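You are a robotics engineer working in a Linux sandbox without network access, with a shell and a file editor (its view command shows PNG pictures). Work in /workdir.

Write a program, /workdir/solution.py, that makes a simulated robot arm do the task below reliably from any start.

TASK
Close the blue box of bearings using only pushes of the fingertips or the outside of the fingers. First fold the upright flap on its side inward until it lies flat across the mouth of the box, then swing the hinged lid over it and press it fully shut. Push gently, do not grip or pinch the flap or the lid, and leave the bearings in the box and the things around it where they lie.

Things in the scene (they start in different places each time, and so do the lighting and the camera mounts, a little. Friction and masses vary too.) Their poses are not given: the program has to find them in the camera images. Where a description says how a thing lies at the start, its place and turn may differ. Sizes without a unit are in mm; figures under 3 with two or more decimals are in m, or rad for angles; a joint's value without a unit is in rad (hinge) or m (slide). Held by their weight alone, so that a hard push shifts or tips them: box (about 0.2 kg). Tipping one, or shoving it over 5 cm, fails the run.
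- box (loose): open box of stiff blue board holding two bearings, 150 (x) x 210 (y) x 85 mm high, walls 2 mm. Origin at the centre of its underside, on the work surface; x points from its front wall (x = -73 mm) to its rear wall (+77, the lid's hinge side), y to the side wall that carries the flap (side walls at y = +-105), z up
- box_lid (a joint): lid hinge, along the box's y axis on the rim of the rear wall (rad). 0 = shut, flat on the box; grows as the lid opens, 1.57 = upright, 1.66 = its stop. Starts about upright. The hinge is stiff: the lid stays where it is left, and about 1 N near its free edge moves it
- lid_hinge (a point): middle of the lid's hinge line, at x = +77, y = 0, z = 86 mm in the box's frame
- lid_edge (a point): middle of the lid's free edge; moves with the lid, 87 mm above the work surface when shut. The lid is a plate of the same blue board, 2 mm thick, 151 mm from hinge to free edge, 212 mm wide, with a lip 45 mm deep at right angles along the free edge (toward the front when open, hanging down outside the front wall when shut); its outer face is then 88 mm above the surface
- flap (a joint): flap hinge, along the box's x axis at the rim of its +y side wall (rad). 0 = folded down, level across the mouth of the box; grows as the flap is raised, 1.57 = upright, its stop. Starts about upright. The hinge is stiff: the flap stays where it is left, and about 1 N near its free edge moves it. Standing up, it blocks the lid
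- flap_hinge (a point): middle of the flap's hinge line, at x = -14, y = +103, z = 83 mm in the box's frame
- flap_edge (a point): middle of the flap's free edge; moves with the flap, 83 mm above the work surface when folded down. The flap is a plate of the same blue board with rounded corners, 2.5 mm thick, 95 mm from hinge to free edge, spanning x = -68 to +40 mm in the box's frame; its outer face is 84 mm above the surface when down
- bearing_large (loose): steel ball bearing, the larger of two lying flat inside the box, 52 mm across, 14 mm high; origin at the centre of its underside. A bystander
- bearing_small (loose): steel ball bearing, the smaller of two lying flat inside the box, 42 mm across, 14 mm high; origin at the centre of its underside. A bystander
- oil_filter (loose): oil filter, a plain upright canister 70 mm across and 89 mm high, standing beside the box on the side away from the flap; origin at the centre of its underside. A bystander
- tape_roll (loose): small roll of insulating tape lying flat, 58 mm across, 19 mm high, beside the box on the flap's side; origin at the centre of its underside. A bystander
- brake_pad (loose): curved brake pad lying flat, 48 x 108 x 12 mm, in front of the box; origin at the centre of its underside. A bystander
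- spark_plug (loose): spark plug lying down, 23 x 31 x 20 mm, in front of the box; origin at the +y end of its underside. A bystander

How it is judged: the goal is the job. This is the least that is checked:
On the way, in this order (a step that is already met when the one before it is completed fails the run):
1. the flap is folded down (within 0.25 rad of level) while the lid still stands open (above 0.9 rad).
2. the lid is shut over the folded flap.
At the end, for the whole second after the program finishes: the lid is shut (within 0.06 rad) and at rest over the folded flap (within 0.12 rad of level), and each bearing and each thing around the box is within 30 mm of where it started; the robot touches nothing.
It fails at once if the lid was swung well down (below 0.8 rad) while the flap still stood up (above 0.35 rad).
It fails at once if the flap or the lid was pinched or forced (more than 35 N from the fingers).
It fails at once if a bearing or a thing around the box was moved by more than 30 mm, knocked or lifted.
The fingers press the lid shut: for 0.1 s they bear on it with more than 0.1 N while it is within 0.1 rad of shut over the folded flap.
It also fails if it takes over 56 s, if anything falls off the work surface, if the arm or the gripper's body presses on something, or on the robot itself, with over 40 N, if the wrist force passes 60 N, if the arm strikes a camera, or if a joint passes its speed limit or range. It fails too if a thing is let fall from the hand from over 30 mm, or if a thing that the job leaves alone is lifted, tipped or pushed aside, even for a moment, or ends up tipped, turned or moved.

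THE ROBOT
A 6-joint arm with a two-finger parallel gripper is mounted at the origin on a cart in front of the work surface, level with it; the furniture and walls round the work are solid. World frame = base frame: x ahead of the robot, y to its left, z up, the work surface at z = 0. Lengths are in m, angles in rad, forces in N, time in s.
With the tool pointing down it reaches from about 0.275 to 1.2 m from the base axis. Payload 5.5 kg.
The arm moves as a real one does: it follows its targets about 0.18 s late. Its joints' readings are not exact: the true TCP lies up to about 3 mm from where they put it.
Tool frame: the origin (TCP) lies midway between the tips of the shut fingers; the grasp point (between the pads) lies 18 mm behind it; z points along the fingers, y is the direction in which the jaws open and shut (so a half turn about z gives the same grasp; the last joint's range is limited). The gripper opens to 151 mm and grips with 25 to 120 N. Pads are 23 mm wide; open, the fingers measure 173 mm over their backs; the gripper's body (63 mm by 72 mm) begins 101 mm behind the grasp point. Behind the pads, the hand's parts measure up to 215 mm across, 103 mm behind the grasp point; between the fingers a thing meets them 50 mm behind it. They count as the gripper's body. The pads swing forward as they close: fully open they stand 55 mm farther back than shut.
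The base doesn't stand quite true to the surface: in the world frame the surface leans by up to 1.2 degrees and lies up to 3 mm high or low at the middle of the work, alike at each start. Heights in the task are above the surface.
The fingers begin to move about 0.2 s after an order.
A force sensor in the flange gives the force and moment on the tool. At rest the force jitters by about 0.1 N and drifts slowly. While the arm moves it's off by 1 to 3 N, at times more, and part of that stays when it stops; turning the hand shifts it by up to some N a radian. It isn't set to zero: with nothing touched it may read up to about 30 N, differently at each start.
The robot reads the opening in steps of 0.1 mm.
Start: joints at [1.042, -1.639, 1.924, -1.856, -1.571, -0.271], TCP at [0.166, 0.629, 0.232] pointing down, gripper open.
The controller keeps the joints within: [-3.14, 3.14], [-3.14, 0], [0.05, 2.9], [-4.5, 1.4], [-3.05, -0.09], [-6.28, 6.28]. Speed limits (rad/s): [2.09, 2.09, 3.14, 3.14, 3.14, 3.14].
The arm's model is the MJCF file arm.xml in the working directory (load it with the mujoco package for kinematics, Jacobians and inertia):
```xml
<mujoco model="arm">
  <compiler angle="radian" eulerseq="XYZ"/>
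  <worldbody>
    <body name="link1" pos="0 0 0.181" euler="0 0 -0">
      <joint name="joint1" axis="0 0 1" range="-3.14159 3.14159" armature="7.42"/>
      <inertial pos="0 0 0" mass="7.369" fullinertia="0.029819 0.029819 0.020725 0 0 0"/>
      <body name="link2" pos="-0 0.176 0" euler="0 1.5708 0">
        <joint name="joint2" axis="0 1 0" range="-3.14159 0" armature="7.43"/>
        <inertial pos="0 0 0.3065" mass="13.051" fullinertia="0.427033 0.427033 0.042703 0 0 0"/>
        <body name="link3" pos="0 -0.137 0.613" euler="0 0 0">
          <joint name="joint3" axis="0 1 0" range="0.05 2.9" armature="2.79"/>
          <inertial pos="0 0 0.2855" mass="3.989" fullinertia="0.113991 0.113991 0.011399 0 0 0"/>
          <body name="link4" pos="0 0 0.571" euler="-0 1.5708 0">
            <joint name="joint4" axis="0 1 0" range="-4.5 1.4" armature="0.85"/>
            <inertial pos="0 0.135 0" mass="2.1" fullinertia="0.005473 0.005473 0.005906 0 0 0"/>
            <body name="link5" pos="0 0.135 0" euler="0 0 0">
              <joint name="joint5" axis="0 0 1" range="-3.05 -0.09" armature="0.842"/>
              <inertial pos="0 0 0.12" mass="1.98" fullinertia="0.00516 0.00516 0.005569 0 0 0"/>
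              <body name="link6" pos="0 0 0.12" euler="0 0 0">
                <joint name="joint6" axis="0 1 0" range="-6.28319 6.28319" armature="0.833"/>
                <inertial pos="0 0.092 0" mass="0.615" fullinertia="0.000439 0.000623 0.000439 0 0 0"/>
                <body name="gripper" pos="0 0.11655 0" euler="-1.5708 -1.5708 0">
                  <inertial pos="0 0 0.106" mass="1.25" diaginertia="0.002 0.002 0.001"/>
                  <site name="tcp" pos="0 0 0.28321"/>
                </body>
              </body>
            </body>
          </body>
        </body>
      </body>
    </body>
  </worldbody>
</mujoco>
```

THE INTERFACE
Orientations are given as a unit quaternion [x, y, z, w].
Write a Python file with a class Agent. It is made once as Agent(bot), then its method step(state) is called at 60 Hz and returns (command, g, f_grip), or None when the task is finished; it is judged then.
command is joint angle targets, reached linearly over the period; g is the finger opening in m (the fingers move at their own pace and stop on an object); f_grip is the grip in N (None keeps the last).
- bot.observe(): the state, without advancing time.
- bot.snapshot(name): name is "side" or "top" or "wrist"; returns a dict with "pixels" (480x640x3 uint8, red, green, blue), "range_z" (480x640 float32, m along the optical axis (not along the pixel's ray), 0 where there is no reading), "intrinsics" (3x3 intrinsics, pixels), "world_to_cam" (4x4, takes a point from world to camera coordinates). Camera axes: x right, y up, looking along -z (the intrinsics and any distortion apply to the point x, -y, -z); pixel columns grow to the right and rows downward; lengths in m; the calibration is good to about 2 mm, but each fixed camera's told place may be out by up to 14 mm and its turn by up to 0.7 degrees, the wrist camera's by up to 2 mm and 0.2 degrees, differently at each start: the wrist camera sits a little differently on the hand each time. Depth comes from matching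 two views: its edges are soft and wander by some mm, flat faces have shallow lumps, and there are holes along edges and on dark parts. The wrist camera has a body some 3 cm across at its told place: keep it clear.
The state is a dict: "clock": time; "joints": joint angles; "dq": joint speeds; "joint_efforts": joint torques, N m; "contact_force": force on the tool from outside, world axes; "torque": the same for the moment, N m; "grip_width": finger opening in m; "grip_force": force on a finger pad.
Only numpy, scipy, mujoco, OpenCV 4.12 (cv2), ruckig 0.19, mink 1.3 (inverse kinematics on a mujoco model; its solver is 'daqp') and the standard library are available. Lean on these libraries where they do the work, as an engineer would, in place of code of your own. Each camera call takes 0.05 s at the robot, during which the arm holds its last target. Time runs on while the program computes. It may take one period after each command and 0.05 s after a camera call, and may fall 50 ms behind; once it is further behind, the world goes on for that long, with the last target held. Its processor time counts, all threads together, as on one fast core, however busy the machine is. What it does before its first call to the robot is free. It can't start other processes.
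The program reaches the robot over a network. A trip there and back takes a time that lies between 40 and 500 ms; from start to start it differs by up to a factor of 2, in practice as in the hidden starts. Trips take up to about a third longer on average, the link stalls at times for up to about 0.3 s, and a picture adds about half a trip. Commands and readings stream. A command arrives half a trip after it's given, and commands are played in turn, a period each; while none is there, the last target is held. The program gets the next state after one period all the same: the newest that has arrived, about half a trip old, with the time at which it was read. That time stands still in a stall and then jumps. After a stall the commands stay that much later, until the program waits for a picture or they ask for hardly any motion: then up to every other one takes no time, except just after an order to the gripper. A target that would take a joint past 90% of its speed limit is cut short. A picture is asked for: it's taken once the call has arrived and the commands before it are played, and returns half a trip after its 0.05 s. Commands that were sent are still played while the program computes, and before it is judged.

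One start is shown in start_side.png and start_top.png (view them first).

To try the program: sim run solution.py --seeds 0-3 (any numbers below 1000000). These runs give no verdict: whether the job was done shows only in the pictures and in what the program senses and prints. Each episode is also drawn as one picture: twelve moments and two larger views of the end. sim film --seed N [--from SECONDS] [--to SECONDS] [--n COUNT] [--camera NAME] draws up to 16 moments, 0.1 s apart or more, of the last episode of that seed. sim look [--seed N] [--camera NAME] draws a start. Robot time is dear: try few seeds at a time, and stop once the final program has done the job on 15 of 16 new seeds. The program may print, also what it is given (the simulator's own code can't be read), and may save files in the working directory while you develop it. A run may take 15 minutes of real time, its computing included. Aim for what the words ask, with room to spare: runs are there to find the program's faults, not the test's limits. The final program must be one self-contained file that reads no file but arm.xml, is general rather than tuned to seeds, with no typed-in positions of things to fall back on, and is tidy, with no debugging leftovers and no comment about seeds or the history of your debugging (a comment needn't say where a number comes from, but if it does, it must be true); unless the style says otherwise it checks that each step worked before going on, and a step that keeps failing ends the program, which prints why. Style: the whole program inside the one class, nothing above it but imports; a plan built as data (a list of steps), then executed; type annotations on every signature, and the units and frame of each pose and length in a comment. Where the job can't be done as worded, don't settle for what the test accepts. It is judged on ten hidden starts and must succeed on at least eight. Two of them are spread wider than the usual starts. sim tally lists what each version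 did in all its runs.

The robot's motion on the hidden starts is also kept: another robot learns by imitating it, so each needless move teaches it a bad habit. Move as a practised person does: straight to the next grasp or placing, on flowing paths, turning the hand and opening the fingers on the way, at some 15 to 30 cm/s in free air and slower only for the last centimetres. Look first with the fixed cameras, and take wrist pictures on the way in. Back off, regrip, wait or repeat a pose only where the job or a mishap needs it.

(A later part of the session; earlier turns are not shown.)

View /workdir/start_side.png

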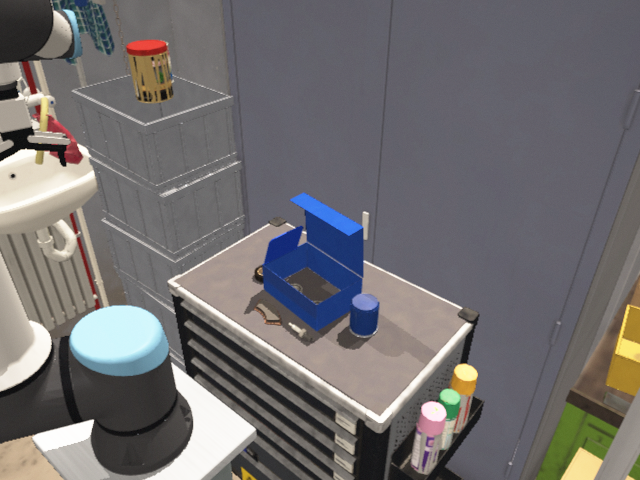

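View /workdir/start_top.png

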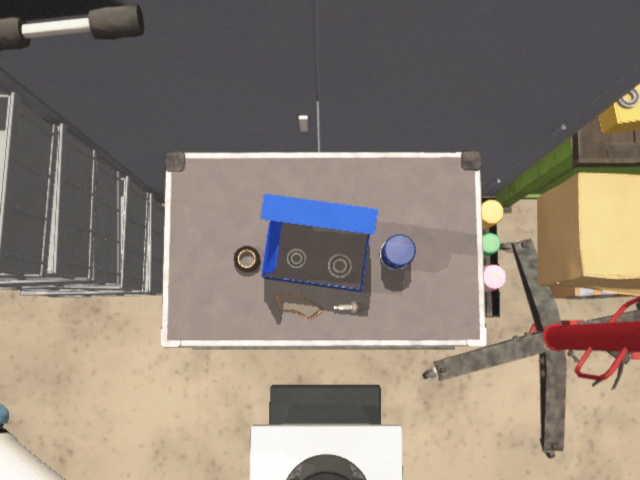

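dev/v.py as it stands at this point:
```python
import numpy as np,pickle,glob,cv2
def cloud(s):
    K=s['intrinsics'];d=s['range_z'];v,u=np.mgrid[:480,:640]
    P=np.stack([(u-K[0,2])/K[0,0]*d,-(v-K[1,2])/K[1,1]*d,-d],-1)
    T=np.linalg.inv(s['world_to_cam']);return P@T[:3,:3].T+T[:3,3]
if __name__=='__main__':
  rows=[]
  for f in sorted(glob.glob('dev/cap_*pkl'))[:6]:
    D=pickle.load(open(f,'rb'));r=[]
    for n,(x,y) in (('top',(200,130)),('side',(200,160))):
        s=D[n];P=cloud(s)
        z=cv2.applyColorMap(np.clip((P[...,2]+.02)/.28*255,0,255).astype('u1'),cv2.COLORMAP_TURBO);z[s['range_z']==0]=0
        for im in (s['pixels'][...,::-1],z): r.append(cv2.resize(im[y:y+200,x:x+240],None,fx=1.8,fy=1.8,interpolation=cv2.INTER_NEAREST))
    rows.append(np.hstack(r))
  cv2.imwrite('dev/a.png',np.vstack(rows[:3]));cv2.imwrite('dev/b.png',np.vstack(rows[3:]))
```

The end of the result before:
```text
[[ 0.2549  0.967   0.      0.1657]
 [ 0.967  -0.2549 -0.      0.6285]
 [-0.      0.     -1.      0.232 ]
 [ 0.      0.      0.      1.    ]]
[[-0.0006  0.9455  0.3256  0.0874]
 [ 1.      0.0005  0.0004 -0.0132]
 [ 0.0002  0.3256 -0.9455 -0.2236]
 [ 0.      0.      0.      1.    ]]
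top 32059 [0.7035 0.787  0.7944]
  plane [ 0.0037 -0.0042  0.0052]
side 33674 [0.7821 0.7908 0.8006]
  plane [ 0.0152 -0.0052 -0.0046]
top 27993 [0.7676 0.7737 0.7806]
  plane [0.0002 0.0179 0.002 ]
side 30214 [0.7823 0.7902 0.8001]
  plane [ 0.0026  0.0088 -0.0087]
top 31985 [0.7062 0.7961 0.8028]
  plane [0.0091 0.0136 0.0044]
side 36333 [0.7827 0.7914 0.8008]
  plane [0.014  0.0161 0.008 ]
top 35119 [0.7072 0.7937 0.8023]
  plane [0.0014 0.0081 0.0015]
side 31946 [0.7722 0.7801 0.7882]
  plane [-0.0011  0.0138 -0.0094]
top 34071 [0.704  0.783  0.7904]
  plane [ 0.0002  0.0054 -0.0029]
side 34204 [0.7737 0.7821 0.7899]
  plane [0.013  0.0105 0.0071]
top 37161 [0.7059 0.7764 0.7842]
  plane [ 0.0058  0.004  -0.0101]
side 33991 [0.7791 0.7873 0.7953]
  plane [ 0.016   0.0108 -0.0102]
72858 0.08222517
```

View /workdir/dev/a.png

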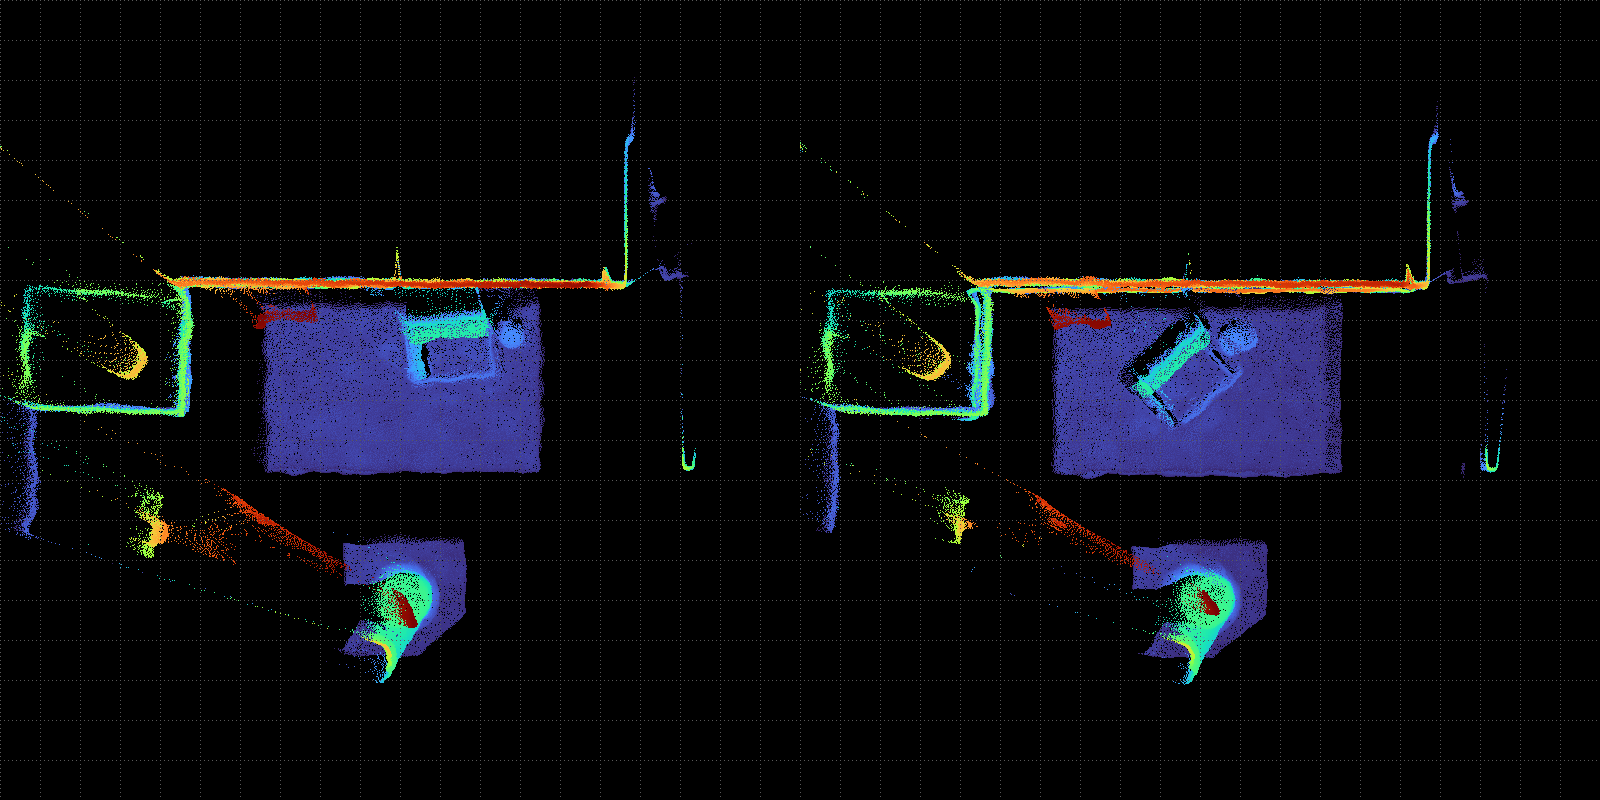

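```bash
cd /workdir; cat > dev/cap2.py <<'E'
import numpy as np, pickle, mujoco, mink, cv2
from scipy.spatial.transform import Rotation as R, Slerp
def cloud(s):
    K=s['intrinsics'];d=s['range_z'];v,u=np.mgrid[:480,:640]
    P=np.stack([(u-K[0,2])/K[0,0]*d,-(v-K[1,2])/K[1,1]*d,-d],-1)
    T=np.linalg.inv(s['world_to_cam']);return P@T[:3,:3].T+T[:3,3]
class Agent:
    def __init__(s,bot):
        s.m=mujoco.MjModel.from_xml_path('arm.xml');s.c=mink.Configuration(s.m);s.t=mink.FrameTask('tcp','site',1,1)
        s.bot=bot;s.st=bot.observe();s.c.update(s.st['joints']);s.g=s.run();s.log=[]
    def go(s,p,r,T):
        X=s.c.get_transform_frame_to_world('tcp','site');p0=X.translation();sl=Slerp([0,1],R.concatenate([R.from_matrix(X.rotation().as_matrix()),r]))
        n=int(T*60)
        for i in range(1,n+40):
            u=min(i/n,1);u=u*u*(3-2*u)
            s.t.set_target(mink.SE3.from_rotation_and_translation(mink.SO3.from_matrix(sl(u).as_matrix()),p0+(p-p0)*u))
            for k in range(2): s.c.integrate_inplace(mink.solve_ik(s.c,[s.t],1,'daqp',damping=1e-6),1)
            yield s.c.q.copy(),0.,25.
    def run(s):
        D={n:s.bot.snapshot(n) for n in('top','side')}
        P=cloud(D['top']);px=D['top']['pixels'].astype(int)
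        k=(px[...,2]>1.6*px[...,0])&(px[...,2]>60)&(P[...,2]>.2)&(P[...,2]<.26)&(P[...,0]>.35)&(abs(P[...,1])<.4)
        L=P[k][:,:2];c=L.mean(0);ey=np.linalg.svd(L-c,full_matrices=False)[2][0];ey*=np.sign(ey[1]);yaw=np.arctan2(-ey[0],ey[1])
        Rb=R.from_euler('z',yaw);o=np.r_[c,0]-Rb.apply([.05,0,0]);print(o,yaw)
        r=Rb*R.from_euler('y',-.2)*R.from_euler('y',np.pi)
        D['w']=[]
        yield from s.go(o+Rb.apply([-.04,.15,.27]),r,3.2)
        D['w'].append((s.st['joints'],s.bot.snapshot('wrist'),s.bot.snapshot('side')))
        yield from s.go(o+Rb.apply([-.02,.03,.28]),r,1)
        D['w'].append((s.st['joints'],s.bot.snapshot('wrist'),s.bot.snapshot('side')))
        D['log']=s.log
        pickle.dump(D,open(f'/workdir/dev/w_{int(abs(D["top"]["world_to_cam"][0,3])*1e6)}.pkl','wb'))
    def step(s,st):
        s.st=st;s.log.append((st,s.c.q.copy()));return next(s.g,None)
E
sim run dev/cap2.py --seeds 1-2; cat > dev/v2.py <<'E'
import sys;sys.path.insert(0,'dev')
from v import *
rows=[]
for f in sorted(glob.glob('dev/w_*pkl')):
    D=pickle.load(open(f,'rb'))
    for q,s,sd in D['w']:
        P=cloud(s);z=cv2.applyColorMap(np.clip((P[...,2]+.02)/.28*255,0,255).astype('u1'),cv2.COLORMAP_TURBO);z[s['range_z']==0]=0
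        rows.append(np.hstack([s['pixels'][...,::-1],z,cv2.resize(sd['pixels'][:240,120:440,::-1],None,fx=2,fy=2)]))
cv2.imwrite('dev/a.png',np.vstack(rows))
E
python dev/v2.py
```

View /workdir/dev/a.png

```text
seed 1: stopped at 2.43 s: the arm or the gripper's body pressed on something with over 40 N (arm upper on rack_c11) (2.43 s)
  peaks (forces smoothed over 0.04 s; joint_speed as a share of its limit): {'wrist_N': 2.41, 'joint_speed': 0.61}
  printed:
    [0.54292171 0.04354249 0.        ] 0.7287755737720627
seed 2: ran (8.13 s, 0.06 s of it while the program computed)
  peaks (forces smoothed over 0.04 s; joint_speed as a share of its limit): {'wrist_N': 0.92, 'joint_speed': 0.36}
  printed:
    [ 0.62510638 -0.00667095  0.        ] -0.5176428901035732
seed 1 drawn, picture: /workdir/pics/film_8_1.png
seed 2 drawn, picture: /workdir/pics/film_8_2.png
2 run
```

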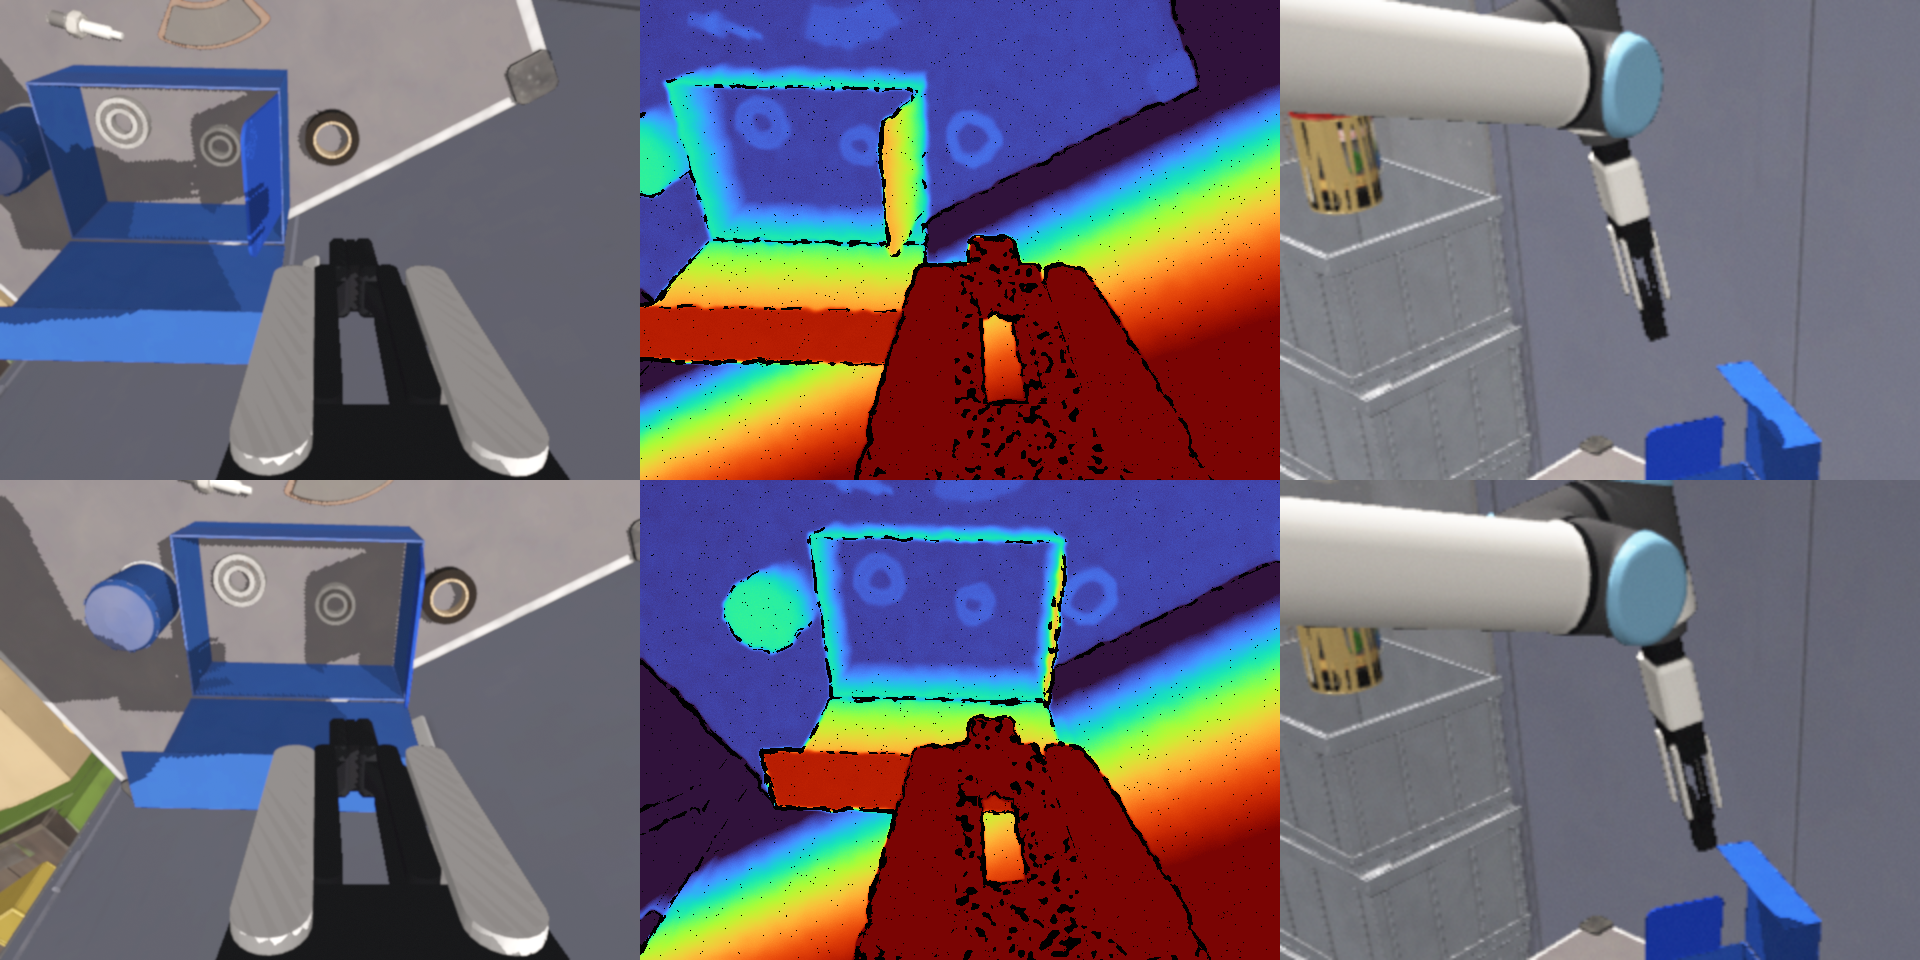

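View /workdir/pics/film_8_1.png

```bash
cd /workdir; sim look --seed 1 --camera foo; sim film --seed 1 --camera foo
```

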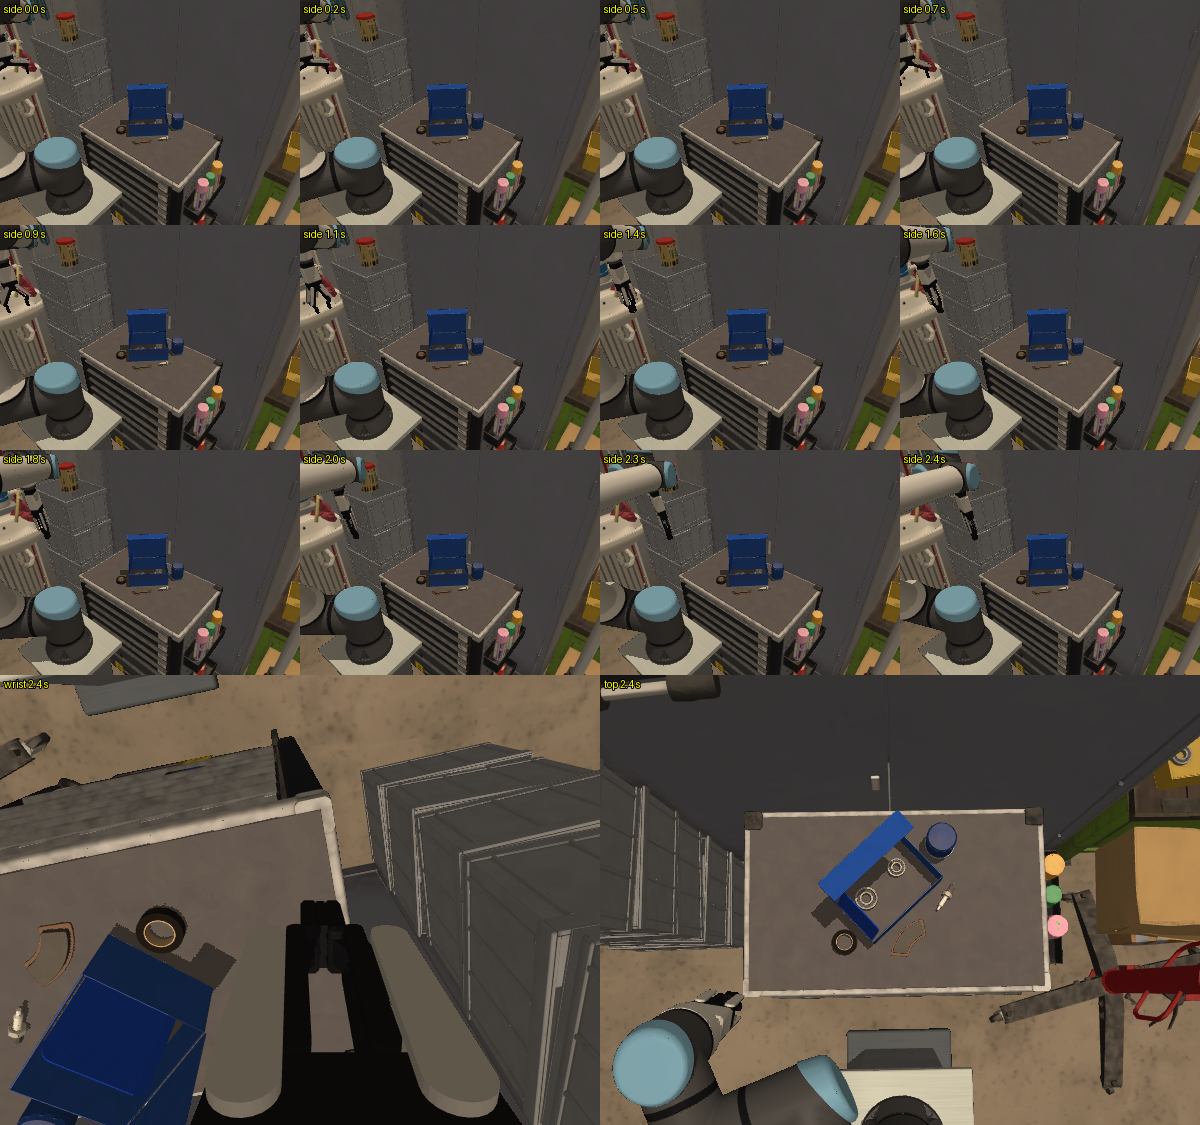

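```text
refused: cameras: side, top, wrist
refused: cameras: side, top, wrist
```

```bash
cd /workdir; cat > dev/e2.py <<'E'
import sys;sys.path.insert(0,'dev')
from cap2 import *
import glob
np.set_printoptions(precision=3,suppress=True,linewidth=150)
q0=np.array([1.042,-1.639,1.924,-1.856,-1.571,-0.271])
class B:
    def observe(s): return {'joints':q0}
for o,yaw in (([0.5429,0.0435,0],.7288),([.625,-.0067,0],-.5176)):
    a=Agent(B());Rb=R.from_euler('z',yaw);r=Rb*R.from_euler('y',-.2)*R.from_euler('y',np.pi)
    for i,(q,_,_) in enumerate(a.go(o+Rb.apply([-.04,.15,.27]),r,3.2)):
        if i%12==0: print(i/60,q,'elbow',a.c.data.xpos[3],'tcp',a.c.data.site_xpos[0])
D=pickle.load(open(glob.glob('dev/w_*')[0],'rb'))
q,s,sd=D['w'][0];a.c.update(q);T=a.c.get_transform_frame_to_world('tcp','site').as_matrix()
for nm,ss in(('wrist',s),('side',sd)):
  P=((cloud(ss)-T[:3,3])@T[:3,:3])[ss['range_z']>0];P=P[(abs(P[:,0])<.07)&(abs(P[:,1])<.09)]*1000
  for z in range(10,-300,-10):
    k=P[(P[:,2]<z)&(P[:,2]>=z-10)]
    if len(k)>10: print(nm,z,len(k),np.percentile(k[:,0],[3,50,97]),np.percentile(k[:,1],[1,99]))
L=D['log']
for st,q in L[::10]: print(round(st['clock'],2),st['contact_force']-L[0][0]['contact_force'],(q-st['joints']),round(st['grip_width'],4))
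E
python dev/e2.py
```

```text
0.0 [ 1.042 -1.639  1.924 -1.856 -1.571 -0.271] elbow [-0.055 -0.016  0.793] tcp [0.166 0.628 0.232]
0.2 [ 1.034 -1.648  1.932 -1.854 -1.574 -0.312] elbow [-0.058 -0.021  0.792] tcp [0.169 0.622 0.233]
0.4 [ 1.015 -1.672  1.951 -1.851 -1.583 -0.417] elbow [-0.066 -0.032  0.791] tcp [0.177 0.605 0.234]
0.6 [ 0.983 -1.708  1.98  -1.847 -1.596 -0.577] elbow [-0.079 -0.048  0.788] tcp [0.19  0.58  0.236]
0.8 [ 0.938 -1.757  2.017 -1.844 -1.612 -0.788] elbow [-0.098 -0.068  0.783] tcp [0.206 0.547 0.238]
1.0 [ 0.88  -1.817  2.062 -1.843 -1.627 -1.042] elbow [-0.125 -0.09   0.776] tcp [0.225 0.509 0.241]
1.2 [ 0.804 -1.886  2.11  -1.845 -1.639 -1.336] elbow [-0.16  -0.11   0.764] tcp [0.246 0.467 0.245]
1.4 [ 0.707 -1.961  2.158 -1.847 -1.641 -1.665] elbow [-0.203 -0.122  0.748] tcp [0.268 0.421 0.248]
1.6 [ 0.588 -2.039  2.203 -1.847 -1.63  -2.024] elbow [-0.252 -0.121  0.728] tcp [0.291 0.375 0.251]
1.8 [ 0.445 -2.113  2.24  -1.839 -1.603 -2.404] elbow [-0.302 -0.101  0.706] tcp [0.314 0.328 0.255]
2.0 [ 0.285 -2.176  2.266 -1.823 -1.563 -2.791] elbow [-0.345 -0.061  0.685] tcp [0.337 0.283 0.258]
2.2 [ 0.123 -2.219  2.279 -1.797 -1.517 -3.164] elbow [-0.372 -0.007  0.67 ] tcp [0.357 0.241 0.262]
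2.4 [-0.024 -2.24   2.281 -1.768 -1.473 -3.5  ] elbow [-0.379  0.048  0.662] tcp [0.376 0.204 0.264]
2.6 [-0.143 -2.243  2.275 -1.743 -1.439 -3.779] elbow [-0.372  0.093  0.66 ] tcp [0.392 0.173 0.267]
2.8 [-0.227 -2.236  2.267 -1.724 -1.417 -3.986] elbow [-0.36   0.123  0.663] tcp [0.403 0.149 0.269]
3.0 [-0.276 -2.228  2.259 -1.713 -1.404 -4.112] elbow [-0.35   0.139  0.666] tcp [0.411 0.133 0.27 ]
3.2 [-0.29  -2.224  2.257 -1.709 -1.401 -4.152] elbow [-0.346  0.144  0.668] tcp [0.413 0.129 0.27 ]
3.4 [-0.29  -2.224  2.257 -1.709 -1.401 -4.152] elbow [-0.346  0.144  0.668] tcp [0.413 0.129 0.27 ]
3.6 [-0.29  -2.224  2.257 -1.709 -1.401 -4.152] elbow [-0.346  0.144  0.668] tcp [0.413 0.129 0.27 ]
3.8 [-0.29  -2.224  2.257 -1.709 -1.401 -4.152] elbow [-0.346  0.144  0.668] tcp [0.413 0.129 0.27 ]
0.0 [ 1.042 -1.639  1.924 -1.856 -1.571 -0.271] elbow [-0.055 -0.016  0.793] tcp [0.166 0.628 0.232]
0.2 [ 1.029 -1.646  1.929 -1.853 -1.573 -0.301] elbow [-0.057 -0.019  0.792] tcp [0.172 0.622 0.233]
0.4 [ 0.996 -1.662  1.94  -1.844 -1.579 -0.377] elbow [-0.063 -0.025  0.791] tcp [0.189 0.606 0.234]
0.6 [ 0.946 -1.684  1.956 -1.833 -1.589 -0.494] elbow [-0.072 -0.033  0.79 ] tcp [0.214 0.581 0.236]
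0.8 [ 0.879 -1.711  1.974 -1.821 -1.603 -0.646] elbow [-0.085 -0.041  0.788] tcp [0.247 0.55  0.238]
1.0 [ 0.798 -1.738  1.992 -1.813 -1.62  -0.827] elbow [-0.099 -0.046  0.785] tcp [0.285 0.513 0.241]
1.2 [ 0.706 -1.762  2.007 -1.81  -1.64  -1.03 ] elbow [-0.114 -0.046  0.783] tcp [0.327 0.471 0.245]
1.4 [ 0.607 -1.78   2.019 -1.815 -1.659 -1.248] elbow [-0.127 -0.041  0.781] tcp [0.372 0.427 0.248]
1.6 [ 0.504 -1.79   2.026 -1.831 -1.675 -1.474] elbow [-0.136 -0.03   0.779] tcp [0.419 0.382 0.251]
1.8 [ 0.403 -1.791  2.027 -1.855 -1.687 -1.699] elbow [-0.138 -0.017  0.779] tcp [0.465 0.337 0.255]
2.0 [ 0.308 -1.782  2.022 -1.884 -1.694 -1.914] elbow [-0.135 -0.002  0.78 ] tcp [0.51  0.293 0.258]
2.2 [ 0.222 -1.767  2.011 -1.917 -1.694 -2.111] elbow [-0.125  0.012  0.782] tcp [0.552 0.253 0.262]
2.4 [ 0.15  -1.746  1.997 -1.947 -1.691 -2.284] elbow [-0.111  0.023  0.785] tcp [0.589 0.216 0.264]
2.6 [ 0.091 -1.724  1.98  -1.973 -1.685 -2.426] elbow [-0.097  0.03   0.787] tcp [0.621 0.186 0.267]
2.8 [ 0.049 -1.705  1.965 -1.992 -1.678 -2.532] elbow [-0.084  0.035  0.788] tcp [0.645 0.163 0.269]
3.0 [ 0.023 -1.692  1.955 -2.004 -1.673 -2.598] elbow [-0.075  0.037  0.79 ] tcp [0.66  0.148 0.27 ]
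3.2 [ 0.015 -1.688  1.951 -2.007 -1.672 -2.618] elbow [-0.072  0.038  0.79 ] tcp [0.664 0.143 0.27 ]
3.4 [ 0.015 -1.688  1.951 -2.007 -1.672 -2.618] elbow [-0.072  0.038  0.79 ] tcp [0.664 0.143 0.27 ]
3.6 [ 0.015 -1.688  1.951 -2.007 -1.672 -2.618] elbow [-0.072  0.038  0.79 ] tcp [0.664 0.143 0.27 ]
3.8 [ 0.015 -1.688  1.951 -2.007 -1.672 -2.618] elbow [-0.072  0.038  0.79 ] tcp [0.664 0.143 0.27 ]
wrist 10 69 [-63.17   -3.575   8.502] [-58.169  88.978]
wrist 0 149 [-39.578   9.031  10.846] [-32.913  84.968]
wrist -10 268 [-28.079   9.638  11.039] [-29.677  84.206]
wrist -20 374 [-32.265   9.378  11.105] [-27.969  77.946]
wrist -30 920 [-14.745   4.158  10.29 ] [-17.867  41.421]
wrist -40 1370 [-14.084   2.795  11.508] [-26.067  40.566]
wrist -50 781 [-15.35    9.829  16.971] [-31.921  43.496]
wrist -60 1182 [-16.804  12.014  19.423] [-32.015  77.341]
wrist -70 1904 [-12.882  17.396  19.53 ] [-32.686  43.12 ]
wrist -80 2228 [-13.303  17.462  19.315] [-32.532  40.793]
wrist -90 2574 [-11.698  18.297  19.744] [-32.807  35.26 ]
wrist -100 3076 [-1.866 18.511 19.678] [-33.535  33.507]
wrist -110 3609 [ 3.712 18.454 19.54 ] [-34.446  35.531]
wrist -120 4595 [ 8.913 18.633 19.646] [-32.795  35.14 ]
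wrist -130 5865 [12.873 18.637 19.776] [-32.617  34.686]
wrist -140 10077 [14.041 17.848 19.683] [-32.238  33.113]
wrist -150 9724 [14.081 15.598 19.549] [-32.642  31.969]
side -10 16 [-14.002  -2.737   0.204] [ 5.725 37.716]
side -20 15 [-15.09   -2.188   0.758] [ 0.723 40.665]
side -30 21 [-22.351  -2.643   0.527] [-3.487 42.69 ]
side -40 17 [-15.711  -2.83    1.13 ] [-7.191 19.741]
side -50 21 [-29.288  -4.546   1.914] [-10.606  37.877]
side -60 31 [-21.108 -13.574  -4.655] [-10.46   67.171]
side -70 24 [-28.359  -8.151   9.245] [-10.119  70.24 ]
side -100 11 [-28.18  -21.703   2.244] [28.697 51.961]
side -110 16 [-29.52  -15.411   8.731] [19.537 34.399]
side -120 14 [-26.832  -9.701  10.156] [ 3.331 19.077]
side -130 22 [-22.826  -3.277  14.377] [-14.061   8.263]
side -140 44 [-25.828   3.981  16.373] [-24.234  71.811]
side -150 69 [-20.444   1.875  18.178] [-27.838  74.12 ]
side -160 52 [-17.066   2.483  18.571] [-28.101  68.256]
side -170 36 [-15.817   0.574  18.727] [-25.824  45.81 ]
side -180 53 [-14.596   7.096  19.59 ] [-29.285  53.536]
side -190 61 [-13.236  12.438  20.426] [-32.809  49.627]
side -200 63 [-7.015 11.436 20.151] [-31.221  53.967]
side -210 67 [-10.331  11.712  19.569] [-30.381  35.953]
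side -220 65 [-17.695  10.448  18.874] [-29.969  32.078]
side -230 75 [-17.374   8.645  19.199] [-28.913  48.772]
side -240 99 [-22.669   6.885  18.16 ] [-28.12   63.167]
side -250 98 [-18.172   2.478  15.322] [-24.732  48.499]
side -260 47 [-14.103   3.242  14.859] [-19.001  25.426]
side -270 36 [-7.907  9.821 21.085] [-29.025   9.073]
side -280 28 [-2.945 17.075 27.094] [-47.837   9.064]
side -290 11 [ 5.348 26.963 35.335] [-61.368  16.897]
0.0 [0. 0. 0.] [0. 0. 0. 0. 0. 0.] 0.1508
0.64 [0.046 0.028 0.038] [-0.008 -0.004  0.003  0.002 -0.001 -0.018] 0.1508
0.82 [-0.149  0.386  0.349] [-0.026 -0.013  0.01   0.007 -0.005 -0.061] 0.1472
0.98 [-0.719  0.471  0.926] [-0.048 -0.023  0.016  0.012 -0.009 -0.11 ] 0.1257
1.14 [-0.766 -0.271  0.656] [-0.07  -0.031  0.022  0.015 -0.014 -0.16 ] 0.0966
1.32 [-1.05  -0.646 -0.445] [-0.088 -0.036  0.024  0.016 -0.018 -0.2  ] 0.0658
1.48 [ 0.324 -0.01  -1.319] [-0.105 -0.037  0.025  0.014 -0.022 -0.236] 0.0392
1.65 [-0.356  0.524 -0.058] [-0.12  -0.036  0.023  0.009 -0.025 -0.266] 0.0125
1.8 [-0.414  0.308 -0.1  ] [-0.139 -0.033  0.021  0.001 -0.028 -0.306] 0.0
1.98 [-0.682  1.157 -0.386] [-0.139 -0.024  0.015 -0.01  -0.026 -0.305] -0.0
2.13 [-0.124  1.207 -0.334] [-0.151 -0.016  0.01  -0.021 -0.025 -0.332] -0.0
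2.32 [ 0.308  0.74  -0.1  ] [-0.141 -0.004  0.003 -0.031 -0.018 -0.314] -0.0
2.48 [-0.122  0.833 -0.037] [-0.136  0.007 -0.004 -0.038 -0.012 -0.305] 0.0
2.64 [-0.211  0.535 -0.5  ] [-0.131  0.017 -0.011 -0.044 -0.006 -0.298] -0.0
2.82 [-1.46   0.214 -1.034] [-0.114  0.024 -0.016 -0.044  0.001 -0.265] 0.0
2.97 [0.174 0.398 0.677] [-0.106  0.03  -0.021 -0.044  0.005 -0.251] 0.0
3.15 [0.889 0.656 0.905] [-0.082  0.03  -0.022 -0.036  0.008 -0.2  ] 0.0
3.32 [0.439 0.372 0.271] [-0.064  0.027 -0.021 -0.029  0.009 -0.159] 0.0
3.46 [0.209 1.156 0.283] [-0.05   0.024 -0.019 -0.023  0.008 -0.127] -0.0
3.62 [-0.206  0.126 -0.026] [-0.029  0.014 -0.012 -0.013  0.005 -0.073] 0.0
3.81 [-0.403  1.702  0.647] [-0.008  0.004 -0.003 -0.004  0.002 -0.021] -0.0
3.98 [-0.111  1.486  0.121] [-0.001  0.001 -0.001 -0.001  0.    -0.004] 0.0
4.13 [-0.149  1.276  0.421] [-0.     0.    -0.    -0.     0.    -0.001] 0.0
4.32 [-0.31   1.496  0.563] [-0.  0. -0. -0.  0. -0.] 0.0
4.73 [0.102 1.468 0.772] [-0.012 -0.008  0.006  0.001  0.002 -0.011] 0.0
5.03 [-0.295  1.728  0.129] [-0.046 -0.031  0.023  0.003  0.008 -0.046] 0.0
5.2 [-0.107  2.426 -0.457] [-0.087 -0.056  0.04   0.007  0.015 -0.086] 0.0
5.37 [-0.514  2.997 -0.445] [-0.113 -0.068  0.047  0.011  0.02  -0.111] 0.0
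5.53 [-1.512  2.067 -0.305] [-0.116 -0.064  0.043  0.013  0.021 -0.114] 0.0
5.7 [0.234 1.238 0.51 ] [-0.084 -0.044  0.028  0.01   0.016 -0.083] 0.0
5.86 [-0.737 -0.053  0.087] [-0.041 -0.02   0.013  0.005  0.008 -0.04 ] -0.0
6.03 [-0.789  1.274  0.374] [-0.01  -0.005  0.003  0.001  0.002 -0.01 ] -0.0
6.2 [ 0.297  1.51  -0.107] [-0.002 -0.001  0.001  0.     0.    -0.002] -0.0
6.37 [ 0.313  1.24  -0.072] [-0. -0.  0.  0.  0. -0.] 0.0
```

```bash
cd /workdir; cat > dev/cap3.py <<'E'
import numpy as np, pickle
class Agent:
    def __init__(s,bot):
        s.bot=bot;s.q=bot.observe()['joints'].copy();s.g=s.run()
    def go(s,q,T):
        q0=s.q.copy();n=int(T*60)
        for i in range(1,n+15):
            u=min(i/n,1);u=u*u*(3-2*u);s.q=q0+(np.array(q)-q0)*u
            yield s.q,0.,25.
    def run(s):
        D=[]
        for q,T in (([0.75,-1.3,1.35,-0.75,-1.2,1.57],2.5),([0.75,-1.3,1.35,-0.1,-1.0,1.57],1.2),([0.75,-1.3,1.35,-0.1,-1.0,0],1.5)):
            yield from s.go(q,T)
            D.append(s.bot.snapshot('wrist'));pickle.dump(D,open('/workdir/dev/rear.pkl','wb'))
    def step(s,st): return next(s.g,None)
E
python - <<'E'
import mujoco,numpy as np
np.set_printoptions(precision=2,suppress=True)
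m=mujoco.MjModel.from_xml_path('arm.xml');d=mujoco.MjData(m)
for q in ([1.042,-1.639,1.924,-1.856,-1.571,-0.271],[0.75,-1.3,1.35,-0.75,-1.2,1.57],[0.75,-1.3,1.35,-0.1,-1.0,1.57],[0.75,-1.3,1.35,-0.1,-1.0,0]):
    d.qpos[:]=q;mujoco.mj_kinematics(m,d);print(d.xpos[3],d.xpos[4],d.xpos[6],d.site_xpos[0],d.site_xmat[0].reshape(3,3)[:,2],d.site_xmat[0].reshape(3,3)[:,0])
E
for s in $(seq 10 33); do sim look --seed $s --camera top; done > dev/looks.txt; python - <<'E'
import cv2,numpy as np
f=[l.split()[-1] for l in open('dev/looks.txt')]
im=[cv2.imread(x)[120:370,150:500] for x in f]
cv2.imwrite('dev/a.png',np.vstack([np.hstack(im[i:i+6]) for i in range(0,24,6)]))
E
```

View /workdir/dev/a.png

```text
[-0.05 -0.02  0.79] [0.22 0.46 0.63] [0.17 0.63 0.63] [0.17 0.63 0.23] [ 0.  0. -1.] [0.25 0.97 0.  ]
[0.09 0.14 0.77] [0.51 0.53 0.74] [0.48 0.68 0.65] [0.17 0.59 0.41] [-0.77 -0.22 -0.6 ] [ 0.43 -0.87 -0.23]
[0.09 0.14 0.77] [0.51 0.53 0.74] [0.42 0.63 0.62] [0.03 0.56 0.61] [-0.98 -0.18 -0.04] [ 0.18 -0.98 -0.03]
[0.09 0.14 0.77] [0.51 0.53 0.74] [0.42 0.63 0.62] [0.03 0.56 0.61] [-0.98 -0.18 -0.04] [ 0.04  0.03 -1.  ]
```

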